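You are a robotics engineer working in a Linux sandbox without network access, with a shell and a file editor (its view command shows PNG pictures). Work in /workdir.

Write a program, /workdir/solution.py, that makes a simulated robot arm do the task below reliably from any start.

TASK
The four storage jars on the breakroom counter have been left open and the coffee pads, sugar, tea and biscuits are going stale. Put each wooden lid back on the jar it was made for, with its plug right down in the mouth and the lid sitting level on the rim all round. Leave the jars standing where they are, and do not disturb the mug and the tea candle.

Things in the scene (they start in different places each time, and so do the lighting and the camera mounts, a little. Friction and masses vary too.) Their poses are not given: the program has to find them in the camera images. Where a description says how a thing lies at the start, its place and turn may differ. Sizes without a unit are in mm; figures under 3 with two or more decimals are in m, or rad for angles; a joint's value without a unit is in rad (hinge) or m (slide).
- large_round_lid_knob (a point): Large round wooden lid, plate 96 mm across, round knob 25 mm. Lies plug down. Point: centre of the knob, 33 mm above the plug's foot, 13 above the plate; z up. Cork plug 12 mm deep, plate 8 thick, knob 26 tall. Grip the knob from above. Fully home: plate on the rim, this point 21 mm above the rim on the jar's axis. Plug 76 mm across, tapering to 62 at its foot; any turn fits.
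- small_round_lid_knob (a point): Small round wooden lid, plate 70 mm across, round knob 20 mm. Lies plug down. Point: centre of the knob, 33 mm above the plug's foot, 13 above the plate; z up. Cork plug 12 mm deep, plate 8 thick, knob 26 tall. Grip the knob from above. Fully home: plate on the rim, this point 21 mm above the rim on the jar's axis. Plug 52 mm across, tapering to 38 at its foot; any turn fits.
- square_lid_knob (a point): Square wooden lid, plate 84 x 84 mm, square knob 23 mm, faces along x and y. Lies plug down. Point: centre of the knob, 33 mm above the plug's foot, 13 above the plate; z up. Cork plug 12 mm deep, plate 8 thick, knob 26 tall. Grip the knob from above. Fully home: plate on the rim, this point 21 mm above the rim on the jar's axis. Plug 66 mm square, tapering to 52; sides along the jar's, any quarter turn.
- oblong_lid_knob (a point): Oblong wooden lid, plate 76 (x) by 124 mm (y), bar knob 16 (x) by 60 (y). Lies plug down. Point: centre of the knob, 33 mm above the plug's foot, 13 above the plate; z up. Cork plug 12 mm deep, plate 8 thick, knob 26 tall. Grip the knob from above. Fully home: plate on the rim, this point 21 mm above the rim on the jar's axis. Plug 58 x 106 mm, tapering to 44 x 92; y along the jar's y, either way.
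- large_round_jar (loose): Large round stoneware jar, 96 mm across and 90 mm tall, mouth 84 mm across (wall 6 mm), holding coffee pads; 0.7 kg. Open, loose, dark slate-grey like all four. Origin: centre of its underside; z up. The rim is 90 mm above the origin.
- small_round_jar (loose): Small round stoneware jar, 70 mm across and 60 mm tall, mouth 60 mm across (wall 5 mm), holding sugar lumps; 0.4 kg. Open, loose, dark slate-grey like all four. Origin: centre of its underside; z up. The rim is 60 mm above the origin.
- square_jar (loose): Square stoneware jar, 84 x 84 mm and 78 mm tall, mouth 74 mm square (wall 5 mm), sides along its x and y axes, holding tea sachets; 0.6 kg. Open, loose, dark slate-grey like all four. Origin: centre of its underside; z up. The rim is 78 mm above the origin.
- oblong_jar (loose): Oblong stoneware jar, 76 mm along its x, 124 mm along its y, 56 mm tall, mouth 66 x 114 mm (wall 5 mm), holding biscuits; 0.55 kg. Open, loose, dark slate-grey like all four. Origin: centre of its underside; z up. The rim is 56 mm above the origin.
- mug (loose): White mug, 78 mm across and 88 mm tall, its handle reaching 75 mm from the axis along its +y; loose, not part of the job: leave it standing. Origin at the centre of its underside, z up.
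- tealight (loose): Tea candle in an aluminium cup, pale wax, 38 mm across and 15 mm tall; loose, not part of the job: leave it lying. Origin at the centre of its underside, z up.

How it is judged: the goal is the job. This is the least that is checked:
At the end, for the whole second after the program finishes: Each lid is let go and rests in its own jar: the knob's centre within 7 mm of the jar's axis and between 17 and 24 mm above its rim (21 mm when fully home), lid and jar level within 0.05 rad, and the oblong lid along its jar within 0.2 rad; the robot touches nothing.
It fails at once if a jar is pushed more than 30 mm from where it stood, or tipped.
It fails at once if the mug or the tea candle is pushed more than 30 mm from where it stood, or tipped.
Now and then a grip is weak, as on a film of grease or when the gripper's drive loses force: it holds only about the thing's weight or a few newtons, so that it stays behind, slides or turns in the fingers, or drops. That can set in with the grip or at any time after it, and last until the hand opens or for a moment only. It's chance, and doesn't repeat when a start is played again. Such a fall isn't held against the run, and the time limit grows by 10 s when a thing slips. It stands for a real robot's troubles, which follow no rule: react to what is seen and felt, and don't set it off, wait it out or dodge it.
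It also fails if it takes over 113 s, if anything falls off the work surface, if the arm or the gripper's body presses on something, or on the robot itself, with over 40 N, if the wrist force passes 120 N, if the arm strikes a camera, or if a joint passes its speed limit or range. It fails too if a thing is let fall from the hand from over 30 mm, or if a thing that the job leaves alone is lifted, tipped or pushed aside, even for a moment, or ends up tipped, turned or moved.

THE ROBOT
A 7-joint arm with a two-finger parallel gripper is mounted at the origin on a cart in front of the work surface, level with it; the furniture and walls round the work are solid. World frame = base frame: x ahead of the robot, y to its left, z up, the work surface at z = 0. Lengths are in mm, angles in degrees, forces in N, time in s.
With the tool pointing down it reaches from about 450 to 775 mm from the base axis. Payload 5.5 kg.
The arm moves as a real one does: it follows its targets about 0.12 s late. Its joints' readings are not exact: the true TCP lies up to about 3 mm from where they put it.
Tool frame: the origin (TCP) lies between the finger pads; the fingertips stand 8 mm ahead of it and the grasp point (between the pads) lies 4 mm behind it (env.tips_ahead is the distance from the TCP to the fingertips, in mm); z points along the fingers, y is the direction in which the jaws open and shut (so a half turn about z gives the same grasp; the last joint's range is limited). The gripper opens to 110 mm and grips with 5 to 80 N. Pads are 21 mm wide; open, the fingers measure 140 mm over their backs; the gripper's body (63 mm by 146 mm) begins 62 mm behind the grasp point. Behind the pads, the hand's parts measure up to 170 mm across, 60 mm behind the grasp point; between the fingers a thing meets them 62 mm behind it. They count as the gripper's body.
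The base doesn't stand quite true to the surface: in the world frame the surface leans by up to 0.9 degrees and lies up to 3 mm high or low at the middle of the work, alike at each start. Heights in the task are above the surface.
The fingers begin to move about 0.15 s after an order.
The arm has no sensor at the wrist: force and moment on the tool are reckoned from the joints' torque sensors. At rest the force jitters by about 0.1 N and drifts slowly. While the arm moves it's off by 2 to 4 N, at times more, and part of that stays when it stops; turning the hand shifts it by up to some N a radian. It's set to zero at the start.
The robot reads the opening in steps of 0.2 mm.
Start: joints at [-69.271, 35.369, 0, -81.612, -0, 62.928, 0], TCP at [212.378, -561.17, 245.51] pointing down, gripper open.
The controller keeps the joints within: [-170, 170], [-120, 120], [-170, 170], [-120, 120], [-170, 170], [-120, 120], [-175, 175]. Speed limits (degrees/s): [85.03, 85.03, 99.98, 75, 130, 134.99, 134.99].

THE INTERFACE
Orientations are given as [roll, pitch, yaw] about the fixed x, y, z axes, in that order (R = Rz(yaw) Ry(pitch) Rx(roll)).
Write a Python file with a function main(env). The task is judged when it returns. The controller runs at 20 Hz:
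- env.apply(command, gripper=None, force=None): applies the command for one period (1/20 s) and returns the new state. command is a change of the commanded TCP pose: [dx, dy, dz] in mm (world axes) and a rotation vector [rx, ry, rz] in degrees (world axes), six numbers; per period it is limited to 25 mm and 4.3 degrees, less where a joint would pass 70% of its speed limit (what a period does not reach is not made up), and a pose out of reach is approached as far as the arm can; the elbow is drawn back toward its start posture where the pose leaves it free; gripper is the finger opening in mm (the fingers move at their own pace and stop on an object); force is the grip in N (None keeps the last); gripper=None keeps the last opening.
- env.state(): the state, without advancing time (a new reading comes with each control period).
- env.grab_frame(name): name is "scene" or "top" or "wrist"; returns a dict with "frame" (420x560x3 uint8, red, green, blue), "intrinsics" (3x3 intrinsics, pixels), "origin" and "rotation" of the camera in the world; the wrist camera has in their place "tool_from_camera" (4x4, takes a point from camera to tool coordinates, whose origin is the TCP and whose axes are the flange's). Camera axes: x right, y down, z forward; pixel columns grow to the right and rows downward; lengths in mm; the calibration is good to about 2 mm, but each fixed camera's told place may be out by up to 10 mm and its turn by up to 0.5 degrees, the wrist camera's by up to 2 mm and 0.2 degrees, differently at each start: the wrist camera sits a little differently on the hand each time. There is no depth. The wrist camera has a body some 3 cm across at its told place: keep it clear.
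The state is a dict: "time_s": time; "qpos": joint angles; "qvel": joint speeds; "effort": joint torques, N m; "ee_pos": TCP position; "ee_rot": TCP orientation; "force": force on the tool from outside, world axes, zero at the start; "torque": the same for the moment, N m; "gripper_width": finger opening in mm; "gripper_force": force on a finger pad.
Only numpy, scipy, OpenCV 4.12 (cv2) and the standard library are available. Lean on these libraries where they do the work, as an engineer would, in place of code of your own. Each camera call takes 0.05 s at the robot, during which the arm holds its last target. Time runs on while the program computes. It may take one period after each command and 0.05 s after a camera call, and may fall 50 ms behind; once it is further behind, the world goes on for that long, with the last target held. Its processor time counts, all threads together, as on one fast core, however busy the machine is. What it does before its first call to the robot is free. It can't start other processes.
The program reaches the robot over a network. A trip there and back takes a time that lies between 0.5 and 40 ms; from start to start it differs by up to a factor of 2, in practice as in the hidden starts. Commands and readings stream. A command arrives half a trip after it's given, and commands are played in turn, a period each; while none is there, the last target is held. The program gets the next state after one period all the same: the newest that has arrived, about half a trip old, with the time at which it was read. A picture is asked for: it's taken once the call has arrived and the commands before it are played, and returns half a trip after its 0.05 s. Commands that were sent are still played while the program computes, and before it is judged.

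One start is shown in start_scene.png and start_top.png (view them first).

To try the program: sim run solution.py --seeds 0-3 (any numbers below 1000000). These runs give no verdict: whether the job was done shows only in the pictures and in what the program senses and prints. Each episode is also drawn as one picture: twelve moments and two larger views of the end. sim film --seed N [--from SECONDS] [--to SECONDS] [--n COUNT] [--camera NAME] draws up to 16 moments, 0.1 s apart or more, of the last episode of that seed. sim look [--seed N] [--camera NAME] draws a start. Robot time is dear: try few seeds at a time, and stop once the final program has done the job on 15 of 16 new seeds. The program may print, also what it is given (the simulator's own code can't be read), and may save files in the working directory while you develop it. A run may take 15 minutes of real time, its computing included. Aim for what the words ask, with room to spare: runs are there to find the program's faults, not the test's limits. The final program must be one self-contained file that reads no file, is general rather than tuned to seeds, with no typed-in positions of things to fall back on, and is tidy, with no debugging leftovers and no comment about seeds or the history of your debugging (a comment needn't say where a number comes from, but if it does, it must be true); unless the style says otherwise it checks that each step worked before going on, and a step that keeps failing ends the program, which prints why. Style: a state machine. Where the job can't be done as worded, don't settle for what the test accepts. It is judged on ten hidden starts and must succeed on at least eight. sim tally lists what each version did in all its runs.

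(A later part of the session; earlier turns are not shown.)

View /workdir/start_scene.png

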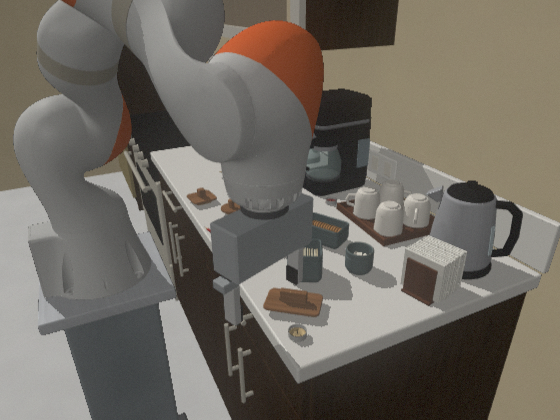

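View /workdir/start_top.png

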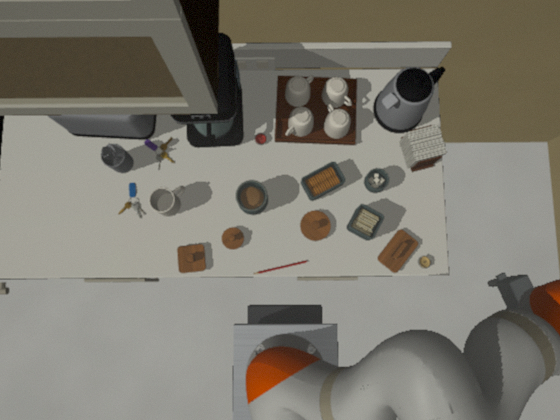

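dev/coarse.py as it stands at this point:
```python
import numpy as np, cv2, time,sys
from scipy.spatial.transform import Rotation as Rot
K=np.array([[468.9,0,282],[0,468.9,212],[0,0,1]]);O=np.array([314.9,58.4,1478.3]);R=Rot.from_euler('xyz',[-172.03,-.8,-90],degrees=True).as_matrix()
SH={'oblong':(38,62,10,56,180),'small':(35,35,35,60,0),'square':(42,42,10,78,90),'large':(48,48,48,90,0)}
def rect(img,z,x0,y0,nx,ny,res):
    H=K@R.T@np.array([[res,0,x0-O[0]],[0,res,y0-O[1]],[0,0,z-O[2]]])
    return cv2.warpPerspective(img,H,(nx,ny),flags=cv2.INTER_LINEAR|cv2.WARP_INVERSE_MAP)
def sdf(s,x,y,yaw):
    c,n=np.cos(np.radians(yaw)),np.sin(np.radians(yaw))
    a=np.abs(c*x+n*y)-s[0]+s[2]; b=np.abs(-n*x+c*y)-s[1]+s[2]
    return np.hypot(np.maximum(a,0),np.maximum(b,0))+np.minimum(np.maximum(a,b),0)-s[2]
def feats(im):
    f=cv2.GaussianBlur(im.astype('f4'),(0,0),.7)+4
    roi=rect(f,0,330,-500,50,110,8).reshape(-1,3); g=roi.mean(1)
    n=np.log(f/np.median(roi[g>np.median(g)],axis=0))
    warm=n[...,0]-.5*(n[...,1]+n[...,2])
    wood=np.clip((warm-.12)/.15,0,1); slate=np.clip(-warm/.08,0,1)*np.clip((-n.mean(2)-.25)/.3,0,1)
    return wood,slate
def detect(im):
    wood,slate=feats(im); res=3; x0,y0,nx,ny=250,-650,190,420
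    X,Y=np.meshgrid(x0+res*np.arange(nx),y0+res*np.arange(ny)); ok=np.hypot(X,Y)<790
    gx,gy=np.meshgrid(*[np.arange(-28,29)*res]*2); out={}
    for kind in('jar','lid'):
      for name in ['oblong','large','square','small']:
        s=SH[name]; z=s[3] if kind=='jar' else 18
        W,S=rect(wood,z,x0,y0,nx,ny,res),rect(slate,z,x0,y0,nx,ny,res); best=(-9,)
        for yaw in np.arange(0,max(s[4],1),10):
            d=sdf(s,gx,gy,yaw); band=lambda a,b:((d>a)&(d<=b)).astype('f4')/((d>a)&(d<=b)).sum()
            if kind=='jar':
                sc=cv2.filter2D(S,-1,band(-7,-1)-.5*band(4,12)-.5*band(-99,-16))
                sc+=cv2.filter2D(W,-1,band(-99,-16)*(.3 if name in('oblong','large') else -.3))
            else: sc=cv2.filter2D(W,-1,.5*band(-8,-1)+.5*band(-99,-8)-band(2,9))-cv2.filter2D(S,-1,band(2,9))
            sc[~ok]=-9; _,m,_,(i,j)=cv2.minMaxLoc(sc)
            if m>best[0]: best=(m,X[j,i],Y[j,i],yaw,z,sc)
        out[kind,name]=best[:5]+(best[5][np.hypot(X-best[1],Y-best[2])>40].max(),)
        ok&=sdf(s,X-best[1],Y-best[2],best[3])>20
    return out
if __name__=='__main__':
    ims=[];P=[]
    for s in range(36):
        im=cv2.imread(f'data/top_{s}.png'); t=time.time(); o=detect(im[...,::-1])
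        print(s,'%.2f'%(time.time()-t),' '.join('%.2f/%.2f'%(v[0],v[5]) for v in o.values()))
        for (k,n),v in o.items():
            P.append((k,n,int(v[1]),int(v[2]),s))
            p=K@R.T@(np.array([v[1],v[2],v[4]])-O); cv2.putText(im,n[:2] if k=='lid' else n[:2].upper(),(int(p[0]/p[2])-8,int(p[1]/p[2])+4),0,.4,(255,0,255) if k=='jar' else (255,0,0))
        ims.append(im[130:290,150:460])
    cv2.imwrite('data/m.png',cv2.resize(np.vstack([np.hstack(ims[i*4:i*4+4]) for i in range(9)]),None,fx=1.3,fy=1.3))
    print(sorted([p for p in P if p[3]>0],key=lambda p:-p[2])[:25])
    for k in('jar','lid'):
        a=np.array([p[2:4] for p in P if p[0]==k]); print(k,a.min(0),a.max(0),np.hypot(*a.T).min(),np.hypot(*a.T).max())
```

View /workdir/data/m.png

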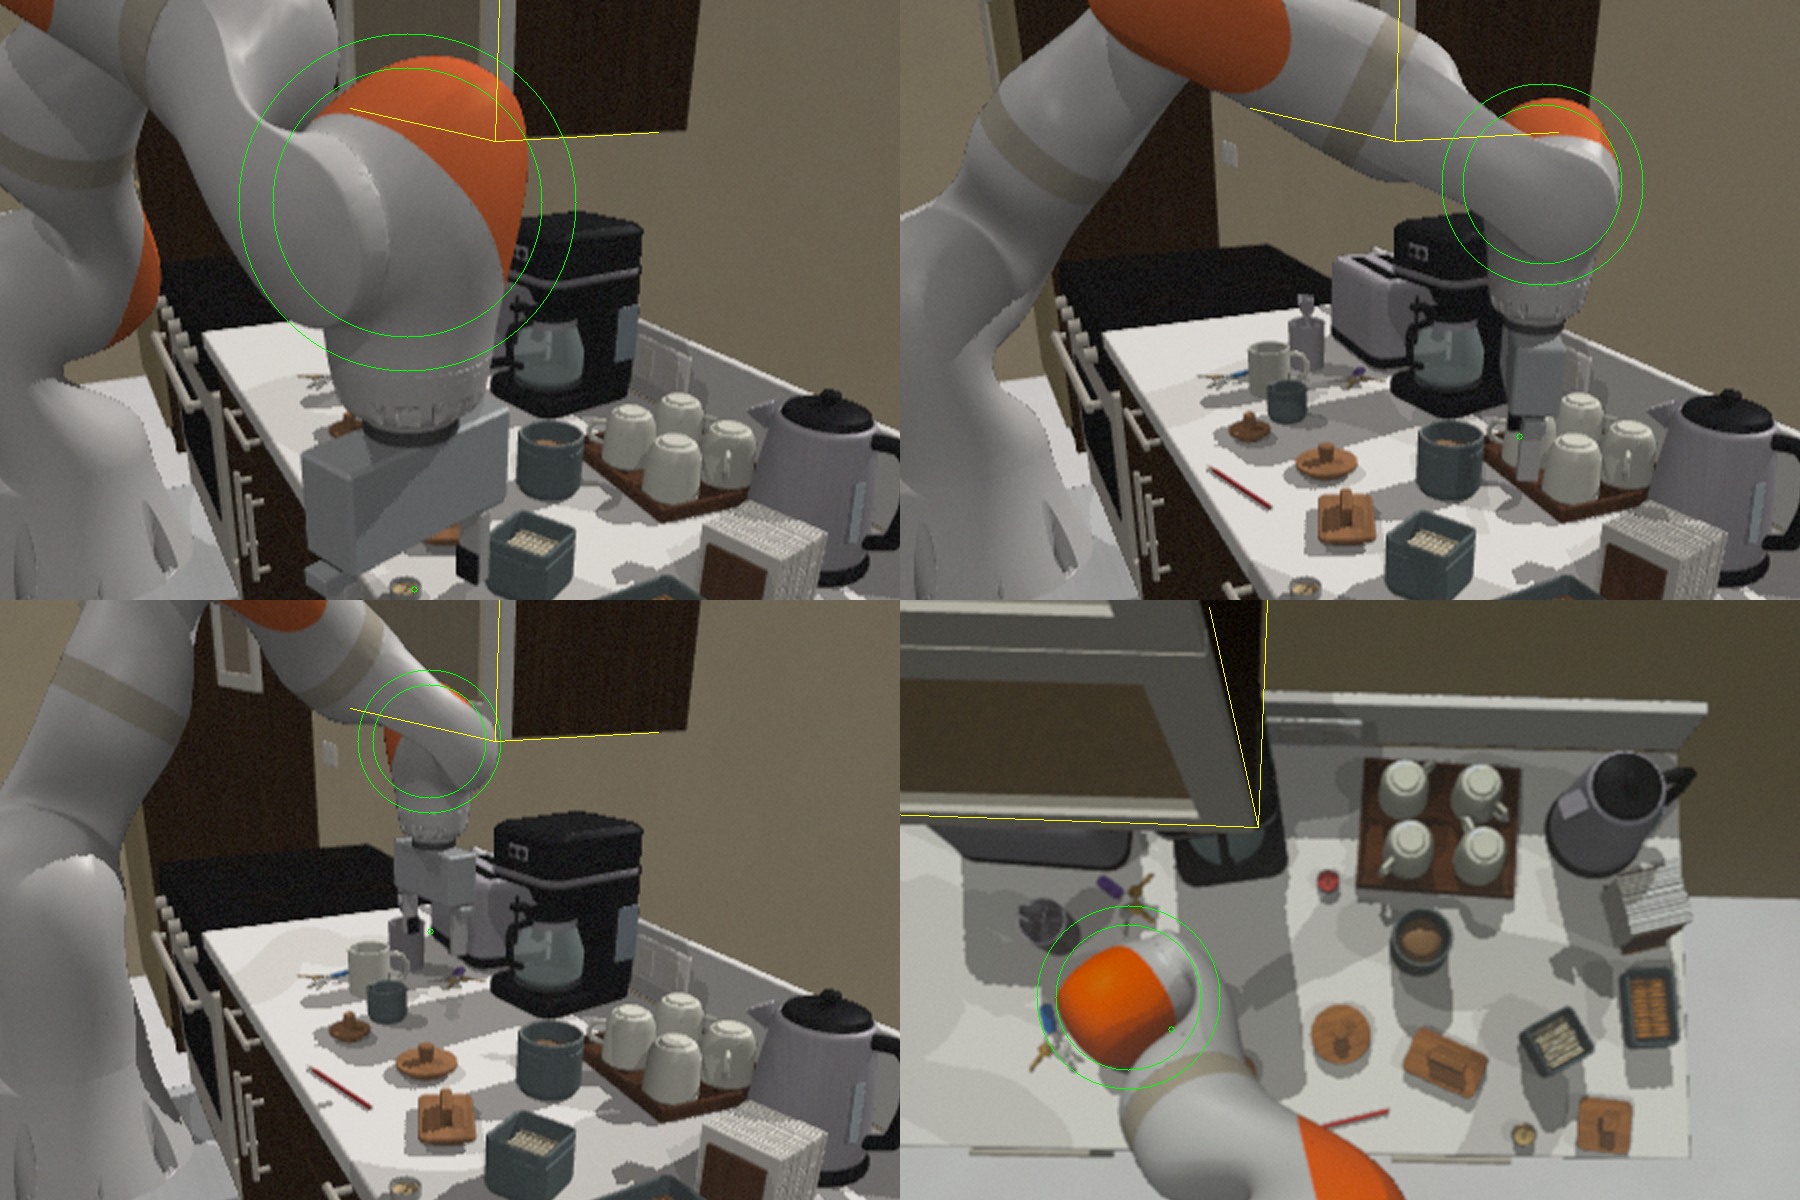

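```bash
cd /workdir; cat > dev/a_head.py <<'E'
"""Put the four wooden lids back on their jars.

The top camera says roughly where things are. The wrist camera then measures each jar, each
lid, the lid in the hand and the lid on its jar, by fitting the known outlines to image edges.
The job runs as a state machine (class Job). Lengths are in mm, angles in degrees.
"""
from dataclasses import dataclass, field
from functools import lru_cache

import cv2
import numpy as np
from scipy.ndimage import gaussian_filter1d, maximum_filter
from scipy.optimize import least_squares, linear_sum_assignment
from scipy.spatial.transform import Rotation

cv2.setNumThreads(1)


# ---------------------------------------------------------------- the things

@dataclass(frozen=True)
class Shape:
    """A rounded rectangle (or circle): the outline that a jar and its lid's plate share."""
    name: str
    half_x: float
    half_y: float
    corner: float
    height: float            # of the jar
    symmetry: int = 0        # turn that maps the outline on itself; 0 if round
    knob: float = 0.0        # width of the knob between the jaws
    brown_contents: bool = False

    @property
    def radius(self):
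        return np.hypot(self.half_x - self.corner, self.half_y - self.corner) + self.corner

    def distance(self, x, y, yaw=0.0):
        """Signed distance from the outline, centred on the origin and turned by yaw."""
        c, s = np.cos(np.radians(yaw)), np.sin(np.radians(yaw))
        a = np.abs(c * x + s * y) - self.half_x + self.corner
        b = np.abs(c * y - s * x) - self.half_y + self.corner
        outside = np.hypot(np.maximum(a, 0), np.maximum(b, 0))
        return outside + np.minimum(np.maximum(a, b), 0) - self.corner


# Low jars first, so that the hand and the carried lid have the least to clear.
SHAPES = (Shape("oblong", 38, 62, 11, 56, 180, 16, True),
          Shape("small round", 35, 35, 35, 60, 0, 20),
          Shape("square", 42, 42, 11, 78, 90, 23),
          Shape("large round", 48, 48, 48, 90, 0, 25, True))
MUG = Shape("mug", 39, 39, 39, 88)
PLUG, PLATE, KNOB = 12.0, 8.0, 26.0      # heights of a lid's parts
EDGE_ROUNDING = 2.0


@dataclass
class Pose:
    """A rigid pose. That of a jar is its rim's centre, that of a lid its plate's top centre."""
    p: np.ndarray
    r: Rotation = field(default_factory=Rotation.identity)

    def __mul__(self, other):
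        return Pose(self.p + self.r.apply(other.p), self.r * other.r)

    def inv(self):
        return Pose(-self.r.inv().apply(self.p), self.r.inv())

    @property
    def yaw(self):
        x = self.r.apply([1, 0, 0])
        return np.degrees(np.arctan2(x[1], x[0]))

    @property
    def lean(self):
        return np.degrees(np.arccos(np.clip(self.r.apply([0, 0, 1])[2], -1, 1)))


def euler(angles):
    return Rotation.from_euler("xyz", angles, degrees=True)


def upright(x, y, z, yaw=0.0):
    return Pose(np.array([x, y, z], float), euler([0, 0, yaw]))


def wrap(angle, period=360):
    return (angle + period / 2) % period - period / 2


class Failure(Exception):
    """The job can't go on."""


# ---------------------------------------------------------------- vision

class Picture:
    """A camera frame with its calibration, and colour measures that shadows hardly change."""

    def __init__(self, frame, intrinsics, camera, white=None):
        self.intrinsics, self.camera = intrinsics, camera
        self.rgb = cv2.GaussianBlur(frame.astype(np.float32), (0, 0), 0.7) + 4
        if white is None:
            white = self.counter_colour()
        log = cv2.log(self.rgb / np.float32(white))
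        self.warmth = log[..., 0] - 0.5 * (log[..., 1] + log[..., 2])
        self.darkness = -(log[..., 0] + log[..., 1] + log[..., 2]) / 3
        self.wood = np.clip((self.warmth - 0.1) / 0.2, 0, 1)

    def counter_colour(self):
        pixels = self.plan_view(self.rgb, 0, WORK_LOW, WORK_HIGH, 10).reshape(-1, 3)
        pixels = pixels[pixels.min(axis=1) >= 4]
        if len(pixels) < 100:
            pixels = self.rgb[::8, ::8].reshape(-1, 3)
        return np.median(pixels[pixels[:, 2] >= np.median(pixels[:, 2])], axis=0)

    def project(self, points):
        q = self.camera.r.inv().apply(points - self.camera.p) @ self.intrinsics.T
        return q[:, :2] / q[:, 2:]

    def plan_view(self, image, z, low, high, step):
        """The image laid out on the level plane at height z: columns along x, rows along y."""
        origin = np.array([low[0], low[1], z]) - self.camera.p
        grid = np.column_stack([[step, 0, 0], [0, step, 0], origin])
        homography = self.intrinsics @ self.camera.r.as_matrix().T @ grid
        size = tuple(int((b - a) / step) + 1 for a, b in zip(low, high))
        return cv2.warpPerspective(image, homography, size,
                                   flags=cv2.INTER_LINEAR | cv2.WARP_INVERSE_MAP)

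    def match(self, image, shape, bands, z, low, high, step):
        """Response to a pattern of bands round the outline, as an array [turn, y, x]."""
        kernels = band_kernels(shape, bands, step)
        pad = step * (len(kernels[0]) // 2)
        view = self.plan_view(image, z, np.subtract(low, pad), np.add(high, pad), step)
        return np.array([cv2.matchTemplate(view, k, cv2.TM_CCORR) for k in kernels])


WORK_LOW, WORK_HIGH = (312, -540), (752, 540)    # the part of the counter that is searched
REACH = 790
MAP_STEP = 4
TURN_STEP = 10

# Patterns: (from, to, weight) of signed distance from the outline.
EDGE = ((-7, -1, 1), (1, 7, -1))
BLOB = ((-8, -1, 0.5), (-99, -8, 0.5), (2, 9, -1))
WALL_OUTSIDE = ((-8, -1, 1), (3, 11, -1))
WALL_INSIDE = ((-8, -1, 1), (-99, -16, -1))
CONTENTS = ((-99, -16, 1),)
THIN_RIM = ((-4.5, 0.5, 1), (-11, -6, -0.6), (2, 6, -0.4))


@lru_cache(maxsize=None)
def band_kernels(shape, bands, step):
    n = int((shape.radius + 12) / step)
    x, y = np.meshgrid(*[step * np.arange(-n, n + 1)] * 2)
    kernels = []
    for yaw in range(0, shape.symmetry or 1, TURN_STEP):
        d = shape.distance(x, y, yaw)
        masks = [((d > a) & (d <= b), weight) for a, b, weight in bands]
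        kernels.append(sum(w * m / m.sum() for m, w in masks).astype(np.float32))
    return kernels


def jar_scores(picture, shape):
    """A jar is a dark, bluish wall between the counter and its lighter contents."""
    def match(image, bands):
        return picture.match(image, shape, bands, shape.height, WORK_LOW, WORK_HIGH, MAP_STEP)
    slate = np.clip(picture.darkness, 0, 1.2) + 3 * np.clip(-picture.warmth, -0.1, 0.15)
    wall = np.sqrt(np.maximum(match(slate, WALL_OUTSIDE), 0) *
                   np.maximum(match(slate, WALL_INSIDE), 0))
    brown = match(picture.wood, CONTENTS)
    return np.sqrt(wall) * (0.2 + 0.8 * (brown if shape.brown_contents else 1 - brown))


def lid_scores(picture, shape):
    return picture.match(picture.wood, shape, BLOB, PLUG + PLATE, WORK_LOW, WORK_HIGH, MAP_STEP)


def map_grid(scores):
    rows, columns = scores.shape[-2:]
    return np.meshgrid(WORK_LOW[0] + MAP_STEP * np.arange(columns),
                       WORK_LOW[1] + MAP_STEP * np.arange(rows))


def map_counter(picture):
    """Rough poses of the jars, the lids and the mug from the top camera."""
    maps = [jar_scores(picture, s) for s in SHAPES] + [lid_scores(picture, s) for s in SHAPES]
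    heights = [s.height for s in SHAPES] + [PLUG + PLATE] * len(SHAPES)
    x, y = map_grid(maps[0])
    free = np.hypot(x, y) < REACH
    best = np.array([m.max(axis=0) * free for m in maps])

    # Share the most promising sites out among the eight things, one each.
    overall, sites = best.max(axis=0), []
    while len(sites) < 14:
        i = overall.argmax()
        gap = np.hypot(x - x.flat[i], y - y.flat[i])
        sites.append(gap < 30)
        overall[gap < 65] = -1
    table = np.array([[b[site].max() for site in sites] for b in best])
    poses = []
    for k, site in zip(*linear_sum_assignment(table, maximize=True)):
        shape = SHAPES[k % len(SHAPES)]
        if table[k, site] < 0.25:
            raise Failure(f"the {shape.name} {'jar' if k < len(SHAPES) else 'lid'} is not in sight")
        turn, *cell = np.unravel_index((maps[k] * sites[site]).argmax(), maps[k].shape)
        cell = tuple(cell)
        poses.append(upright(x[cell], y[cell], heights[k], turn * TURN_STEP))
        free &= shape.distance(x - x[cell], y - y[cell], turn * TURN_STEP) > MUG.radius

    rim = picture.match(-picture.darkness, MUG, THIN_RIM, MUG.height, WORK_LOW, WORK_HIGH, MAP_STEP)
    i = (rim[0] * free).argmax()
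    DBG.update(table=table,mug=rim[0]*free,x=x,y=y)
    return poses[:len(SHAPES)], poses[len(SHAPES):], upright(x.flat[i], y.flat[i], MUG.height)
DBG={}
E
cat > dev/t_top.py <<'E'
import sys,time; sys.path.insert(0,'dev')
from a_head import *
K=np.array([[468.9,0,282],[0,468.9,212],[0,0,1]]);cam=Pose(np.array([314.9,58.4,1478.3]),euler([-172.03,-.8,-90]))
ims=[]
for s in range(36):
    im=cv2.imread(f'data/top_{s}.png'); t=time.time(); P=Picture(im[...,::-1],K,cam); J,L,M=map_counter(P); t=time.time()-t
    T=DBG['table']; r,c=linear_sum_assignment(T,maximize=True); mg=[]
    for k in r:
        U=T.copy(); U[k,c[k]]=-9; a,b=linear_sum_assignment(U,maximize=True); mg.append(T[r,c].sum()-U[a,b].sum())
    m=DBG['mug']
    print(s,'%.2f'%t,T[r,c].round(2),np.round(mg,2),'%.2f %.2f'%(m.max(),m[np.hypot(DBG['x']-M.p[0],DBG['y']-M.p[1])>30].max()),M.p[:2])
    for n,p in zip('OB SM SQ LA ob sm sq la M'.split(),J+L+[M]):
        u=P.project(p.p[None])[0]; cv2.putText(im,n,(int(u[0])-8,int(u[1])+4),0,.4,(255,0,255) if n.isupper() else (255,0,0))
    ims.append(im[130:290,120:460])
cv2.imwrite('data/m.png',cv2.resize(np.vstack([np.hstack(ims[i*4:i*4+4]) for i in range(9)]),None,fx=1.3,fy=1.3))
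E
python3 dev/t_top.py
```

View /workdir/data/m.png

```text
0 0.13 [0.97 1.13 1.07 0.96 0.91 0.97 0.93 0.97] [0.64 0.49 0.47 0.72 0.53 0.68 0.34 0.34] 0.27 0.23 [736. 200.]
1 0.09 [0.88 1.09 1.04 0.97 0.95 0.96 0.95 0.94] [0.73 0.5  0.34 0.79 0.66 0.87 0.34 0.34] 0.24 0.18 [588. 380.]
2 0.09 [0.83 1.09 0.86 0.85 0.92 0.97 0.94 0.94] [0.59 0.53 0.25 0.63 0.56 0.69 0.33 0.33] 0.34 0.26 [560. 412.]
3 0.10 [0.87 1.06 1.1  0.95 0.9  0.94 0.94 0.92] [0.71 0.43 0.43 0.84 0.63 0.87 0.29 0.29] 0.30 0.26 [728. 184.]
4 0.11 [0.94 1.04 1.1  1.   0.89 0.98 0.94 0.96] [0.68 0.42 0.43 0.83 0.49 0.76 0.38 0.38] 0.28 0.26 [740. 224.]
5 0.11 [0.9  1.   0.96 0.94 0.92 0.95 0.97 0.93] [0.7  0.41 0.38 0.77 0.69 0.64 0.36 0.36] 0.32 0.22 [736. 196.]
6 0.10 [0.79 0.92 0.89 0.82 0.91 0.95 0.94 0.91] [0.61 0.33 0.31 0.67 0.62 0.68 0.3  0.3 ] 0.19 0.13 [600. 412.]
7 0.11 [0.9  1.1  1.08 0.97 0.89 0.96 0.94 0.97] [0.68 0.55 0.37 0.79 0.6  0.67 0.33 0.33] 0.27 0.17 [588. 372.]
8 0.11 [0.75 0.96 0.96 0.89 0.93 0.97 0.95 0.96] [0.49 0.35 0.43 0.73 0.66 0.66 0.35 0.35] 0.29 0.22 [740. 208.]
9 0.11 [0.93 1.05 1.05 0.96 0.94 0.96 0.94 0.95] [0.76 0.45 0.45 0.81 0.66 0.81 0.33 0.33] 0.29 0.24 [732. 172.]
10 0.11 [0.8  0.93 0.99 0.92 0.93 0.94 0.91 0.9 ] [0.56 0.41 0.46 0.79 0.61 0.67 0.24 0.24] 0.19 0.18 [744. 232.]
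11 0.10 [0.87 1.08 1.   0.88 0.94 0.94 0.93 0.94] [0.7  0.53 0.42 0.72 0.62 0.72 0.32 0.32] 0.32 0.30 [700. 176.]
12 0.09 [0.81 1.1  1.06 0.94 0.89 0.95 0.94 0.93] [0.55 0.44 0.45 0.72 0.59 0.65 0.27 0.27] 0.31 0.24 [728. 192.]
13 0.09 [0.82 0.96 0.95 0.84 0.93 0.96 0.93 0.95] [0.58 0.47 0.38 0.7  0.56 0.68 0.32 0.32] 0.18 0.16 [744. 192.]
14 0.11 [0.97 1.09 1.01 0.96 0.9  0.93 0.95 0.94] [0.74 0.54 0.38 0.76 0.63 0.7  0.35 0.35] 0.30 0.21 [744. 208.]
15 0.11 [0.79 0.93 0.91 0.85 0.91 0.96 0.92 0.93] [0.63 0.42 0.35 0.72 0.59 0.74 0.31 0.31] 0.17 0.15 [540. 396.]
16 0.11 [0.96 1.05 1.04 0.91 0.89 0.98 0.95 0.95] [0.77 0.42 0.42 0.8  0.63 0.84 0.36 0.36] 0.31 0.26 [752. 204.]
17 0.11 [0.75 0.91 0.88 0.81 0.93 0.96 0.94 0.95] [0.57 0.43 0.37 0.7  0.63 0.66 0.34 0.34] 0.22 0.15 [536. 388.]
18 0.12 [0.83 1.12 1.11 0.97 0.92 0.96 0.92 0.94] [0.56 0.44 0.5  0.84 0.62 0.74 0.27 0.27] 0.31 0.25 [724. 172.]
19 0.16 [0.85 1.   0.89 0.93 0.89 0.92 0.95 0.91] [0.6  0.39 0.31 0.79 0.64 0.61 0.29 0.29] 0.19 0.19 [ 732. -160.]
20 0.20 [0.82 0.85 0.95 0.52 0.94 0.86 0.94 0.94] [0.58 0.31 0.41 0.39 0.64 0.65 0.3  0.3 ] 0.23 0.22 [744. 236.]
21 0.11 [0.74 1.01 0.89 0.87 0.92 0.95 0.93 0.91] [0.56 0.48 0.33 0.73 0.62 0.66 0.29 0.29] 0.17 0.16 [552. 448.]
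22 0.12 [0.9  1.04 1.04 0.93 0.91 0.97 0.96 0.94] [0.65 0.41 0.45 0.8  0.64 0.67 0.33 0.33] 0.29 0.25 [736. 192.]
23 0.13 [0.86 1.02 0.96 0.86 0.94 0.94 0.95 0.95] [0.61 0.46 0.42 0.71 0.66 0.72 0.31 0.31] 0.30 0.27 [752. 184.]
24 0.11 [0.92 1.05 1.05 0.96 0.97 0.96 0.97 0.97] [0.69 0.47 0.43 0.77 0.7  0.86 0.41 0.41] 0.24 0.17 [600. 344.]
25 0.12 [0.85 0.85 0.9  0.71 0.9  0.86 0.87 0.94] [0.56 0.33 0.33 0.59 0.58 0.61 0.26 0.26] 0.29 0.10 [548. 428.]
26 0.12 [0.8  1.01 1.   0.88 0.92 0.93 0.92 0.91] [0.64 0.41 0.42 0.73 0.61 0.75 0.29 0.29] 0.20 0.20 [560. 392.]
27 0.12 [0.89 1.07 1.02 0.94 0.93 0.97 0.94 0.94] [0.68 0.49 0.43 0.82 0.67 0.75 0.3  0.3 ] 0.23 0.19 [552. 392.]
28 0.09 [0.96 1.1  1.03 1.   0.9  0.97 0.94 0.97] [0.7  0.46 0.37 0.76 0.64 0.7  0.34 0.34] 0.27 0.23 [752. 240.]
29 0.11 [0.84 1.12 1.03 0.95 0.93 0.96 0.91 0.93] [0.66 0.49 0.43 0.81 0.63 0.7  0.29 0.29] 0.32 0.20 [736. 196.]
30 0.11 [0.8  1.05 1.05 0.87 0.96 0.96 0.93 0.93] [0.64 0.46 0.48 0.69 0.64 0.65 0.27 0.27] 0.18 0.16 [ 740. -180.]
31 0.12 [0.84 1.01 0.97 0.94 0.9  0.97 0.92 0.94] [0.68 0.36 0.36 0.83 0.59 0.76 0.3  0.3 ] 0.29 0.20 [544. 432.]
32 0.13 [0.96 1.06 1.05 1.01 0.95 0.95 0.94 0.96] [0.77 0.44 0.41 0.78 0.66 0.66 0.33 0.33] 0.31 0.22 [752. 220.]
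33 0.22 [0.99 0.98 1.09 0.96 0.92 0.95 0.9  0.95] [0.8  0.4  0.51 0.8  0.61 0.83 0.29 0.29] 0.31 0.21 [732. 180.]
34 0.18 [0.74 0.85 0.84 0.74 0.91 0.95 0.93 0.95] [0.52 0.34 0.3  0.51 0.65 0.56 0.33 0.33] 0.18 0.12 [552. 388.]
35 0.14 [0.72 0.95 0.84 0.76 0.93 0.96 0.92 0.94] [0.56 0.42 0.29 0.63 0.65 0.5  0.32 0.32] 0.21 0.13 [548. 384.]
```

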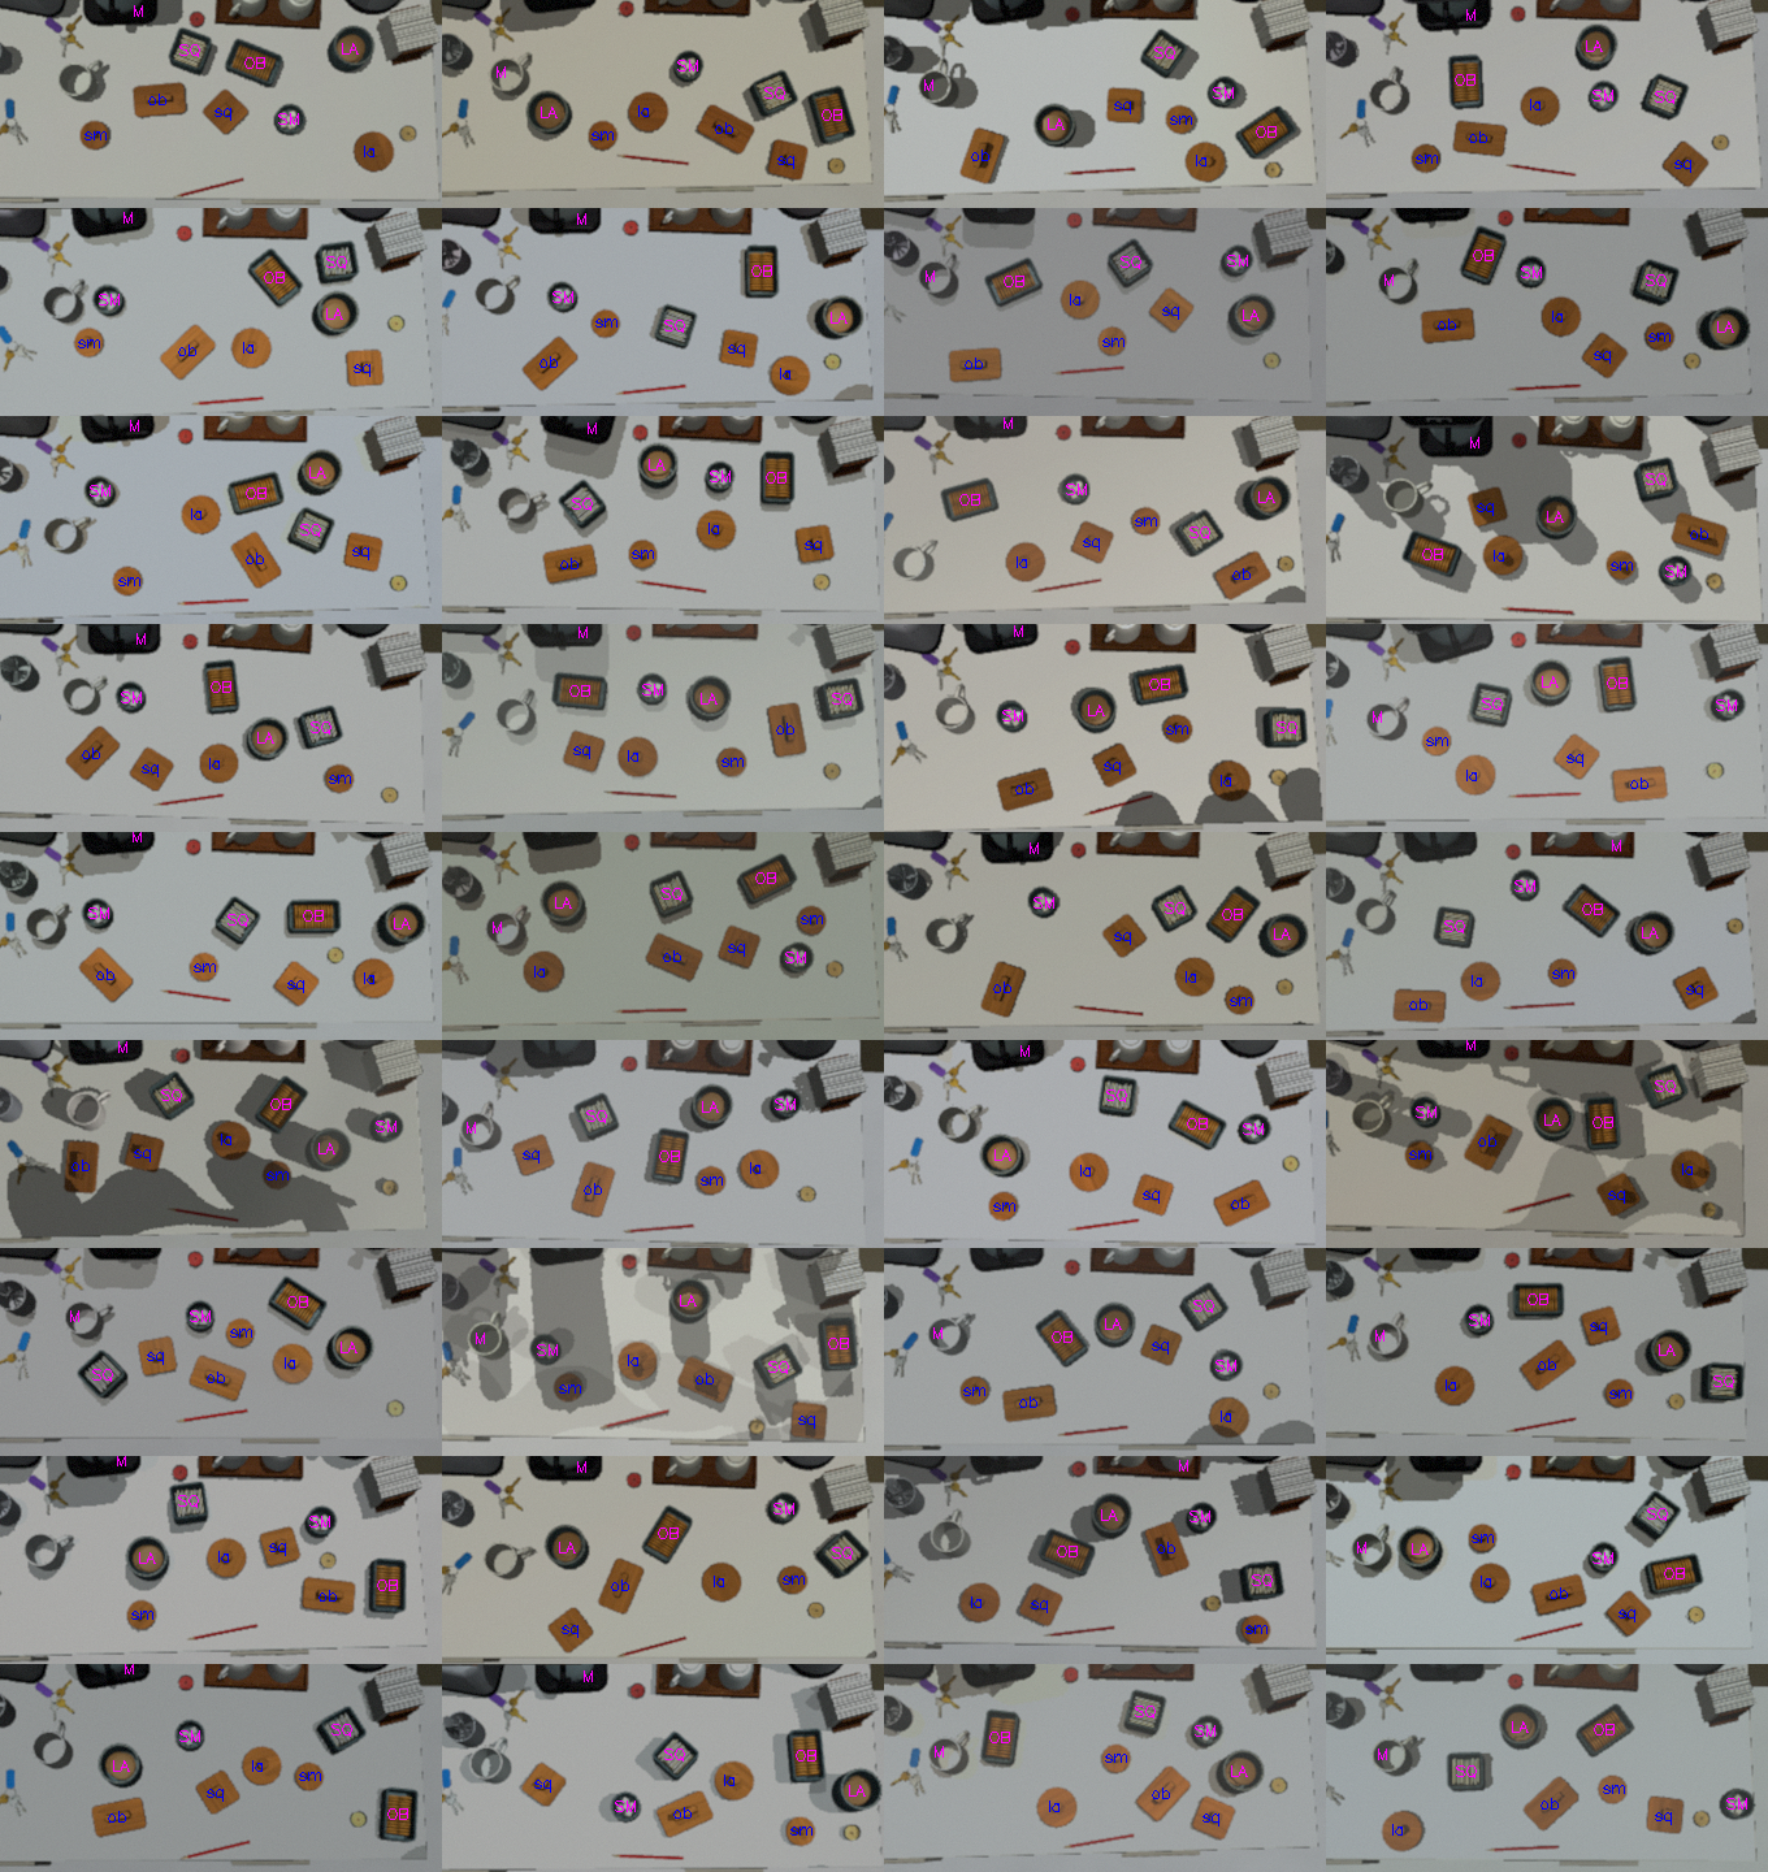

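```bash
cd /workdir; python3 - <<'E'
s=open('dev/a_head.py').read()
i=s.index("    rim = picture.match(-picture.darkness")
s=s[:i]+'''    # The mug is a thin light ring in front of the appliances.
    rim = picture.match(-picture.darkness, MUG, THIN_RIM, MUG.height, WORK_LOW, WORK_HIGH, MAP_STEP)
    i = (rim[0] * (free & (x < APPLIANCES_X - MUG.radius))).argmax()
    return poses[:len(SHAPES)], poses[len(SHAPES):], upright(x.flat[i], y.flat[i], MUG.height)
'''
s=s.replace("from scipy.ndimage import gaussian_filter1d, maximum_filter","from scipy.ndimage import gaussian_filter1d")
s=s.replace('''EDGE_ROUNDING = 2.0
''','''EDGE_ROUNDING = 2.0

# The furniture.
WORK_LOW, WORK_HIGH = (312, -540), (752, 540)    # the part of the counter that is searched
APPLIANCES_X = 690                               # tall appliances line the wall beyond this
CABINET = np.array([650.0, 145.0, 465.0])        # the wall cabinet's near, right, bottom corner
''').replace('''WORK_LOW, WORK_HIGH = (312, -540), (752, 540)    # the part of the counter that is searched
REACH''','REACH')
s=s.replace('''    def __init__(self, frame, intrinsics, camera, white=None):
        self.intrinsics, self.camera = intrinsics, camera
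''','''    def __init__(self, frame, intrinsics, camera, hidden=()):
        """hidden: convex bodies, each as its corners in the world, that block the view."""
        self.intrinsics, self.camera = intrinsics, camera
        self.to_image = intrinsics @ camera.r.as_matrix().T
        self.clear = np.ones(frame.shape[:2], np.float32)
        for corners in hidden:
            cv2.fillConvexPoly(self.clear, cv2.convexHull(self.project(corners).astype(np.int32)), 0)
''').replace('''        if white is None:
            white = self.counter_colour()
        log = cv2.log(self.rgb / np.float32(white))''','''        log = cv2.log(self.rgb / self.counter_colour())''')
s=s.replace("q = self.camera.r.inv().apply(points - self.camera.p) @ self.intrinsics.T","q = (points - self.camera.p) @ self.to_image.T").replace("self.intrinsics @ self.camera.r.as_matrix().T @ grid","self.to_image @ grid").replace("self.intrinsics, self.camera = intrinsics, camera","self.camera = camera")
s+='''

def find_outline(picture, shape, is_lid, guess, spread):
    """The best level placement of an outline within `spread` of the guess, at its height."""
    step = 2 if spread <= 40 else 3
    image = picture.wood if is_lid else np.clip(picture.darkness, 0, 1.5)
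    low = guess.p[:2] - spread
    scores = picture.match(image, shape, EDGE, guess.p[2], low, low + 2 * spread, step)
    turn, row, column = np.unravel_index(scores.argmax(), scores.shape)
    return upright(low[0] + step * column, low[1] + step * row, guess.p[2], turn * TURN_STEP)


@lru_cache(maxsize=None)
def outline(shape, count=120):
    """Evenly spaced points on the outline, and their outward normals."""
    angles = np.radians(np.concatenate([np.linspace(q + 0.01, q + 89.99, 30)
                                        for q in range(0, 360, 90)] + [[0.01]]))
    normals = np.column_stack([np.cos(angles), np.sin(angles), 0 * angles])
    core = [shape.half_x - shape.corner, shape.half_y - shape.corner, 0]
    points = np.sign(normals) * core + shape.corner * normals
    along = np.r_[0, np.cumsum(np.linalg.norm(np.diff(points, axis=0), axis=1))]
    even = np.linspace(0, along[-1], count, endpoint=False)
    return [np.column_stack([np.interp(even, along, c) for c in a.T]) for a in (points, normals)]


def silhouette(picture, shape, pose):
    """Pixels of a plate's or rim's silhouette, and how far its side there faces the camera."""
    points, normals = outline(shape)
    rotation = pose.r.as_matrix()
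    sight = (picture.camera.p - pose.p) @ rotation - points
    facing = np.sum(sight * normals, axis=1)
    slope = np.arctan2(facing, sight[:, 2])
    points = points + EDGE_ROUNDING * (np.cos(slope) - 1)[:, None] * normals
    points[:, 2] = (np.where(facing > 0, EDGE_ROUNDING - PLATE, -EDGE_ROUNDING)
                    - EDGE_ROUNDING * np.sin(slope))
    return picture.project(points @ rotation.T + pose.p), facing


def find_edges(picture, shape, is_lid, pose, span):
    """Image edges within `span` pixels of the silhouette: (pixels, normals, in view, found)."""
    pixels, facing = silhouette(picture, shape, pose)
    tangents = np.roll(pixels, -1, axis=0) - np.roll(pixels, 1, axis=0)
    normals = tangents[:, ::-1] * [1, -1] / np.linalg.norm(tangents, axis=1, keepdims=True)
    normals *= np.sign(np.sum(normals * (pixels - pixels.mean(axis=0))))
    width = 6 if span > 3 else 3
    offsets = np.arange(-span - width, span + width + 0.1, 0.5)
    grid = (pixels[:, None] + offsets[:, None] * normals[:, None]).astype(np.float32)

    def profiles(image):
        return cv2.remap(image, grid, None, cv2.INTER_LINEAR)

    # Choose the strongest step from the thing to its background ...
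    inside = profiles(picture.wood if is_lid else picture.darkness)
    drop = -gaussian_filter1d(inside, width, axis=1, order=1) * width * 2.5
    chosen = np.where(np.abs(offsets) <= span, drop, -1).argmax(axis=1)
    # ... and place it at the centre of the change of colour there.
    change = np.linalg.norm(np.gradient(profiles(picture.rgb), axis=1), axis=2)
    weights = change ** 3 * (np.abs(offsets - offsets[chosen, None]) <= 2.5) + 1e-9
    shift = weights @ offsets / weights.sum(axis=1)
    in_view = profiles(picture.clear)[:, np.abs(offsets) <= 4].min(axis=1) > 0.99
    if not is_lid:
        in_view &= facing < 1        # elsewhere the jar's side, not its rim, is the silhouette
    found = in_view & (drop[np.arange(len(drop)), chosen] > 0.2)
    return pixels + shift[:, None] * normals, normals, in_view, found


def fit_outline(pictures, shape, is_lid, guess, play, spans=(12, 6, 3, 2)):
    """Fit a pose to the edges in the pictures.

    play: how far the pose may be expected to differ from the guess along and about its axes.
    Returns the pose and its support: the share of the visible outline that lies on an edge.
    """
    play = np.array(play, float)

    def moved(v):
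        return guess * Pose(v[:3], Rotation.from_rotvec(v[3:], degrees=True))

    def misses(v):
        pose = moved(v)
        return np.concatenate([np.sum((silhouette(p, shape, pose)[0] - at) * normals, axis=1)[found]
                               for p, (at, normals, _, found) in zip(pictures, edges)])

    v = np.zeros(6)
    for span in spans:
        edges = [find_edges(p, shape, is_lid, moved(v), span) for p in pictures]
        if sum(e[3].sum() for e in edges) < 25:
            return guess, 0.0
        scale = span / 4

        def residuals(v):
            miss = misses(v) / scale
            return np.r_[scale * np.sign(miss) * np.sqrt(np.log1p(miss ** 2)), v / play]

        v = least_squares(residuals, v, method="lm", x_scale=1.0, xtol=1e-3, ftol=1e-3,
                          max_nfev=70).x
    in_view = max(sum(e[2].sum() for e in edges), 45 * len(pictures))
    return moved(v), np.sum(np.abs(misses(v)) < 1.2) / in_view
'''
open('dev/a_head.py','w').write(s)
E
cat > dev/t_w.py <<'E'
import sys,time,pickle; sys.path.insert(0,'dev')
from a_head import *
np.set_printoptions(precision=1,suppress=True)
out,log=pickle.load(open('data/p1_29270.pkl','rb'))
f=out[0][1]; J,L,M=map_counter(Picture(f['frame'],f['intrinsics'],Pose(f['origin'],euler(f['rotation']))))
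ims=[]
for n,f,s in out:
    if n!='wrist': continue
    T=f['tool_from_camera']; cam=Pose(s['ee_pos'],euler(s['ee_rot']))*Pose(T[:3,3],Rotation.from_matrix(T[:3,:3]))
    t=time.time();P=Picture(f['frame'],f['intrinsics'],cam); print('pic',time.time()-t); im=cv2.resize(f['frame'][...,::-1],None,fx=1.5,fy=1.5)
    for k,g in enumerate(J+L):
        u=P.project(g.p[None])[0]
        if not(30<u[0]<530 and 30<u[1]<390): continue
        sh=SHAPES[k%4]; t=time.time(); g2=find_outline(P,sh,k>3,g,36)
        p,sup=fit_outline([P],sh,k>3,g2,[20,20,10,.1,.1,20]); t=time.time()-t
        q,s2=fit_outline([P],sh,k>3,p,[20,20,10,10,10,20],(3,2))
        print(sh.name,k>3,g.p,p.p,'%.1f %.2f t%.2f'%(p.yaw,sup,t),q.p,q.r.apply([0,0,57.]),'%.2f'%s2)
        for u in silhouette(P,sh,p)[0]: cv2.circle(im,tuple(np.round((u+.5)*1.5-.5).astype(int).tolist()),1,(0,255,0),-1)
    ims.append(im)
ims.append(im*0)
cv2.imwrite('data/m.png',np.vstack([np.hstack(ims[i*2:i*2+2]) for i in range(3)]))
K=np.array([[468.9,0,282],[0,468.9,212],[0,0,1]]);cam=Pose(np.array([314.9,58.4,1478.3]),euler([-172.03,-.8,-90]))
print([map_counter(Picture(cv2.imread(f'data/top_{s}.png')[...,::-1],K,cam))[2].p[:2].tolist() for s in range(36)])
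E
python3 dev/t_w.py
```

View /workdir/data/m.png

```text
pic 0.008333683013916016
square False [ 464. -284.   78.] [ 475.2 -277.    65.1] 29.3 0.83 t0.05 [ 475.5 -277.3   66. ] [ 1.4  0.7 57. ] 0.87
oblong True [ 432. -120.   20.] [ 443.4 -112.7   18.2] 156.7 0.55 t0.09 [ 444.  -116.4   23.8] [-0.8  1.8 57. ] 0.55
square True [ 340. -372.   20.] [ 347.4 -368.5   25.6] 84.1 1.00 t0.05 [ 347.8 -368.4   26.6] [-0.9  0.6 57. ] 1.00
pic 0.013699531555175781
oblong False [ 524. -436.   56.] [ 530.6 -442.9   50.9] 93.0 0.56 t0.09 [ 530.6 -442.9   50.9] [-0.  0. 57.] 0.00
square False [ 464. -284.   78.] [ 483.2 -287.6   72.5] 49.0 0.21 t0.06 [ 482.4 -285.6   73.2] [-1.7  4.9 56.8] 0.20
pic 0.00860595703125
large round False [608. -72.  90.] [629.  -71.9  91.2] -0.0 0.92 t0.03 [629.1 -71.8  91.4] [ 0.2  0.8 57. ] 0.93
oblong True [ 432. -120.   20.] [ 440.9 -115.3   21.6] 156.5 0.99 t0.08 [ 441.  -115.    21.7] [-0.3  1.3 57. ] 1.00
large round True [472.  48.  20.] [483.9  53.3  17.8] -1.3 0.72 t0.02 [484.4  52.8  19. ] [ 0.3  0.9 57. ] 0.72
pic 0.007372617721557617
small round False [488. 264.  60.] [506.3 272.9  60.2] -7.6 0.56 t0.03 [506.3 272.9  60.2] [ 0.  0. 57.] 0.00
small round True [404. 212.  20.] [415.7 219.7  17. ] -2.6 0.65 t0.02 [414.9 220.1  15.5] [ 0.   0.1 57. ] 0.65
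large round True [472.  48.  20.] [483.1  51.2  19.2] -0.5 0.98 t0.02 [483.1  51.2  19.3] [-0.1  0.1 57. ] 0.98
pic 0.0077092647552490234
small round False [488. 264.  60.] [504.1 273.2  58.1] -4.5 1.00 t0.02 [504.2 273.1  56.9] [ 0.5  1.4 57. ] 1.00
small round True [404. 212.  20.] [414.6 217.3  16.2] 1.3 1.00 t0.02 [414.6 217.4  16.5] [-0.7 -0.1 57. ] 1.00
[[576.0, 356.0], [588.0, 380.0], [560.0, 412.0], [540.0, 392.0], [540.0, 392.0], [564.0, 416.0], [600.0, 412.0], [588.0, 372.0], [488.0, 388.0], [560.0, 364.0], [420.0, 468.0], [576.0, 356.0], [600.0, 348.0], [552.0, 368.0], [556.0, 376.0], [540.0, 396.0], [548.0, 432.0], [536.0, 388.0], [524.0, 396.0], [572.0, 424.0], [600.0, 332.0], [552.0, 448.0], [568.0, 368.0], [580.0, 432.0], [600.0, 344.0], [548.0, 428.0], [560.0, 392.0], [552.0, 392.0], [544.0, 432.0], [520.0, 392.0], [572.0, 380.0], [544.0, 432.0], [568.0, 416.0], [616.0, 488.0], [552.0, 388.0], [548.0, 384.0]]
```

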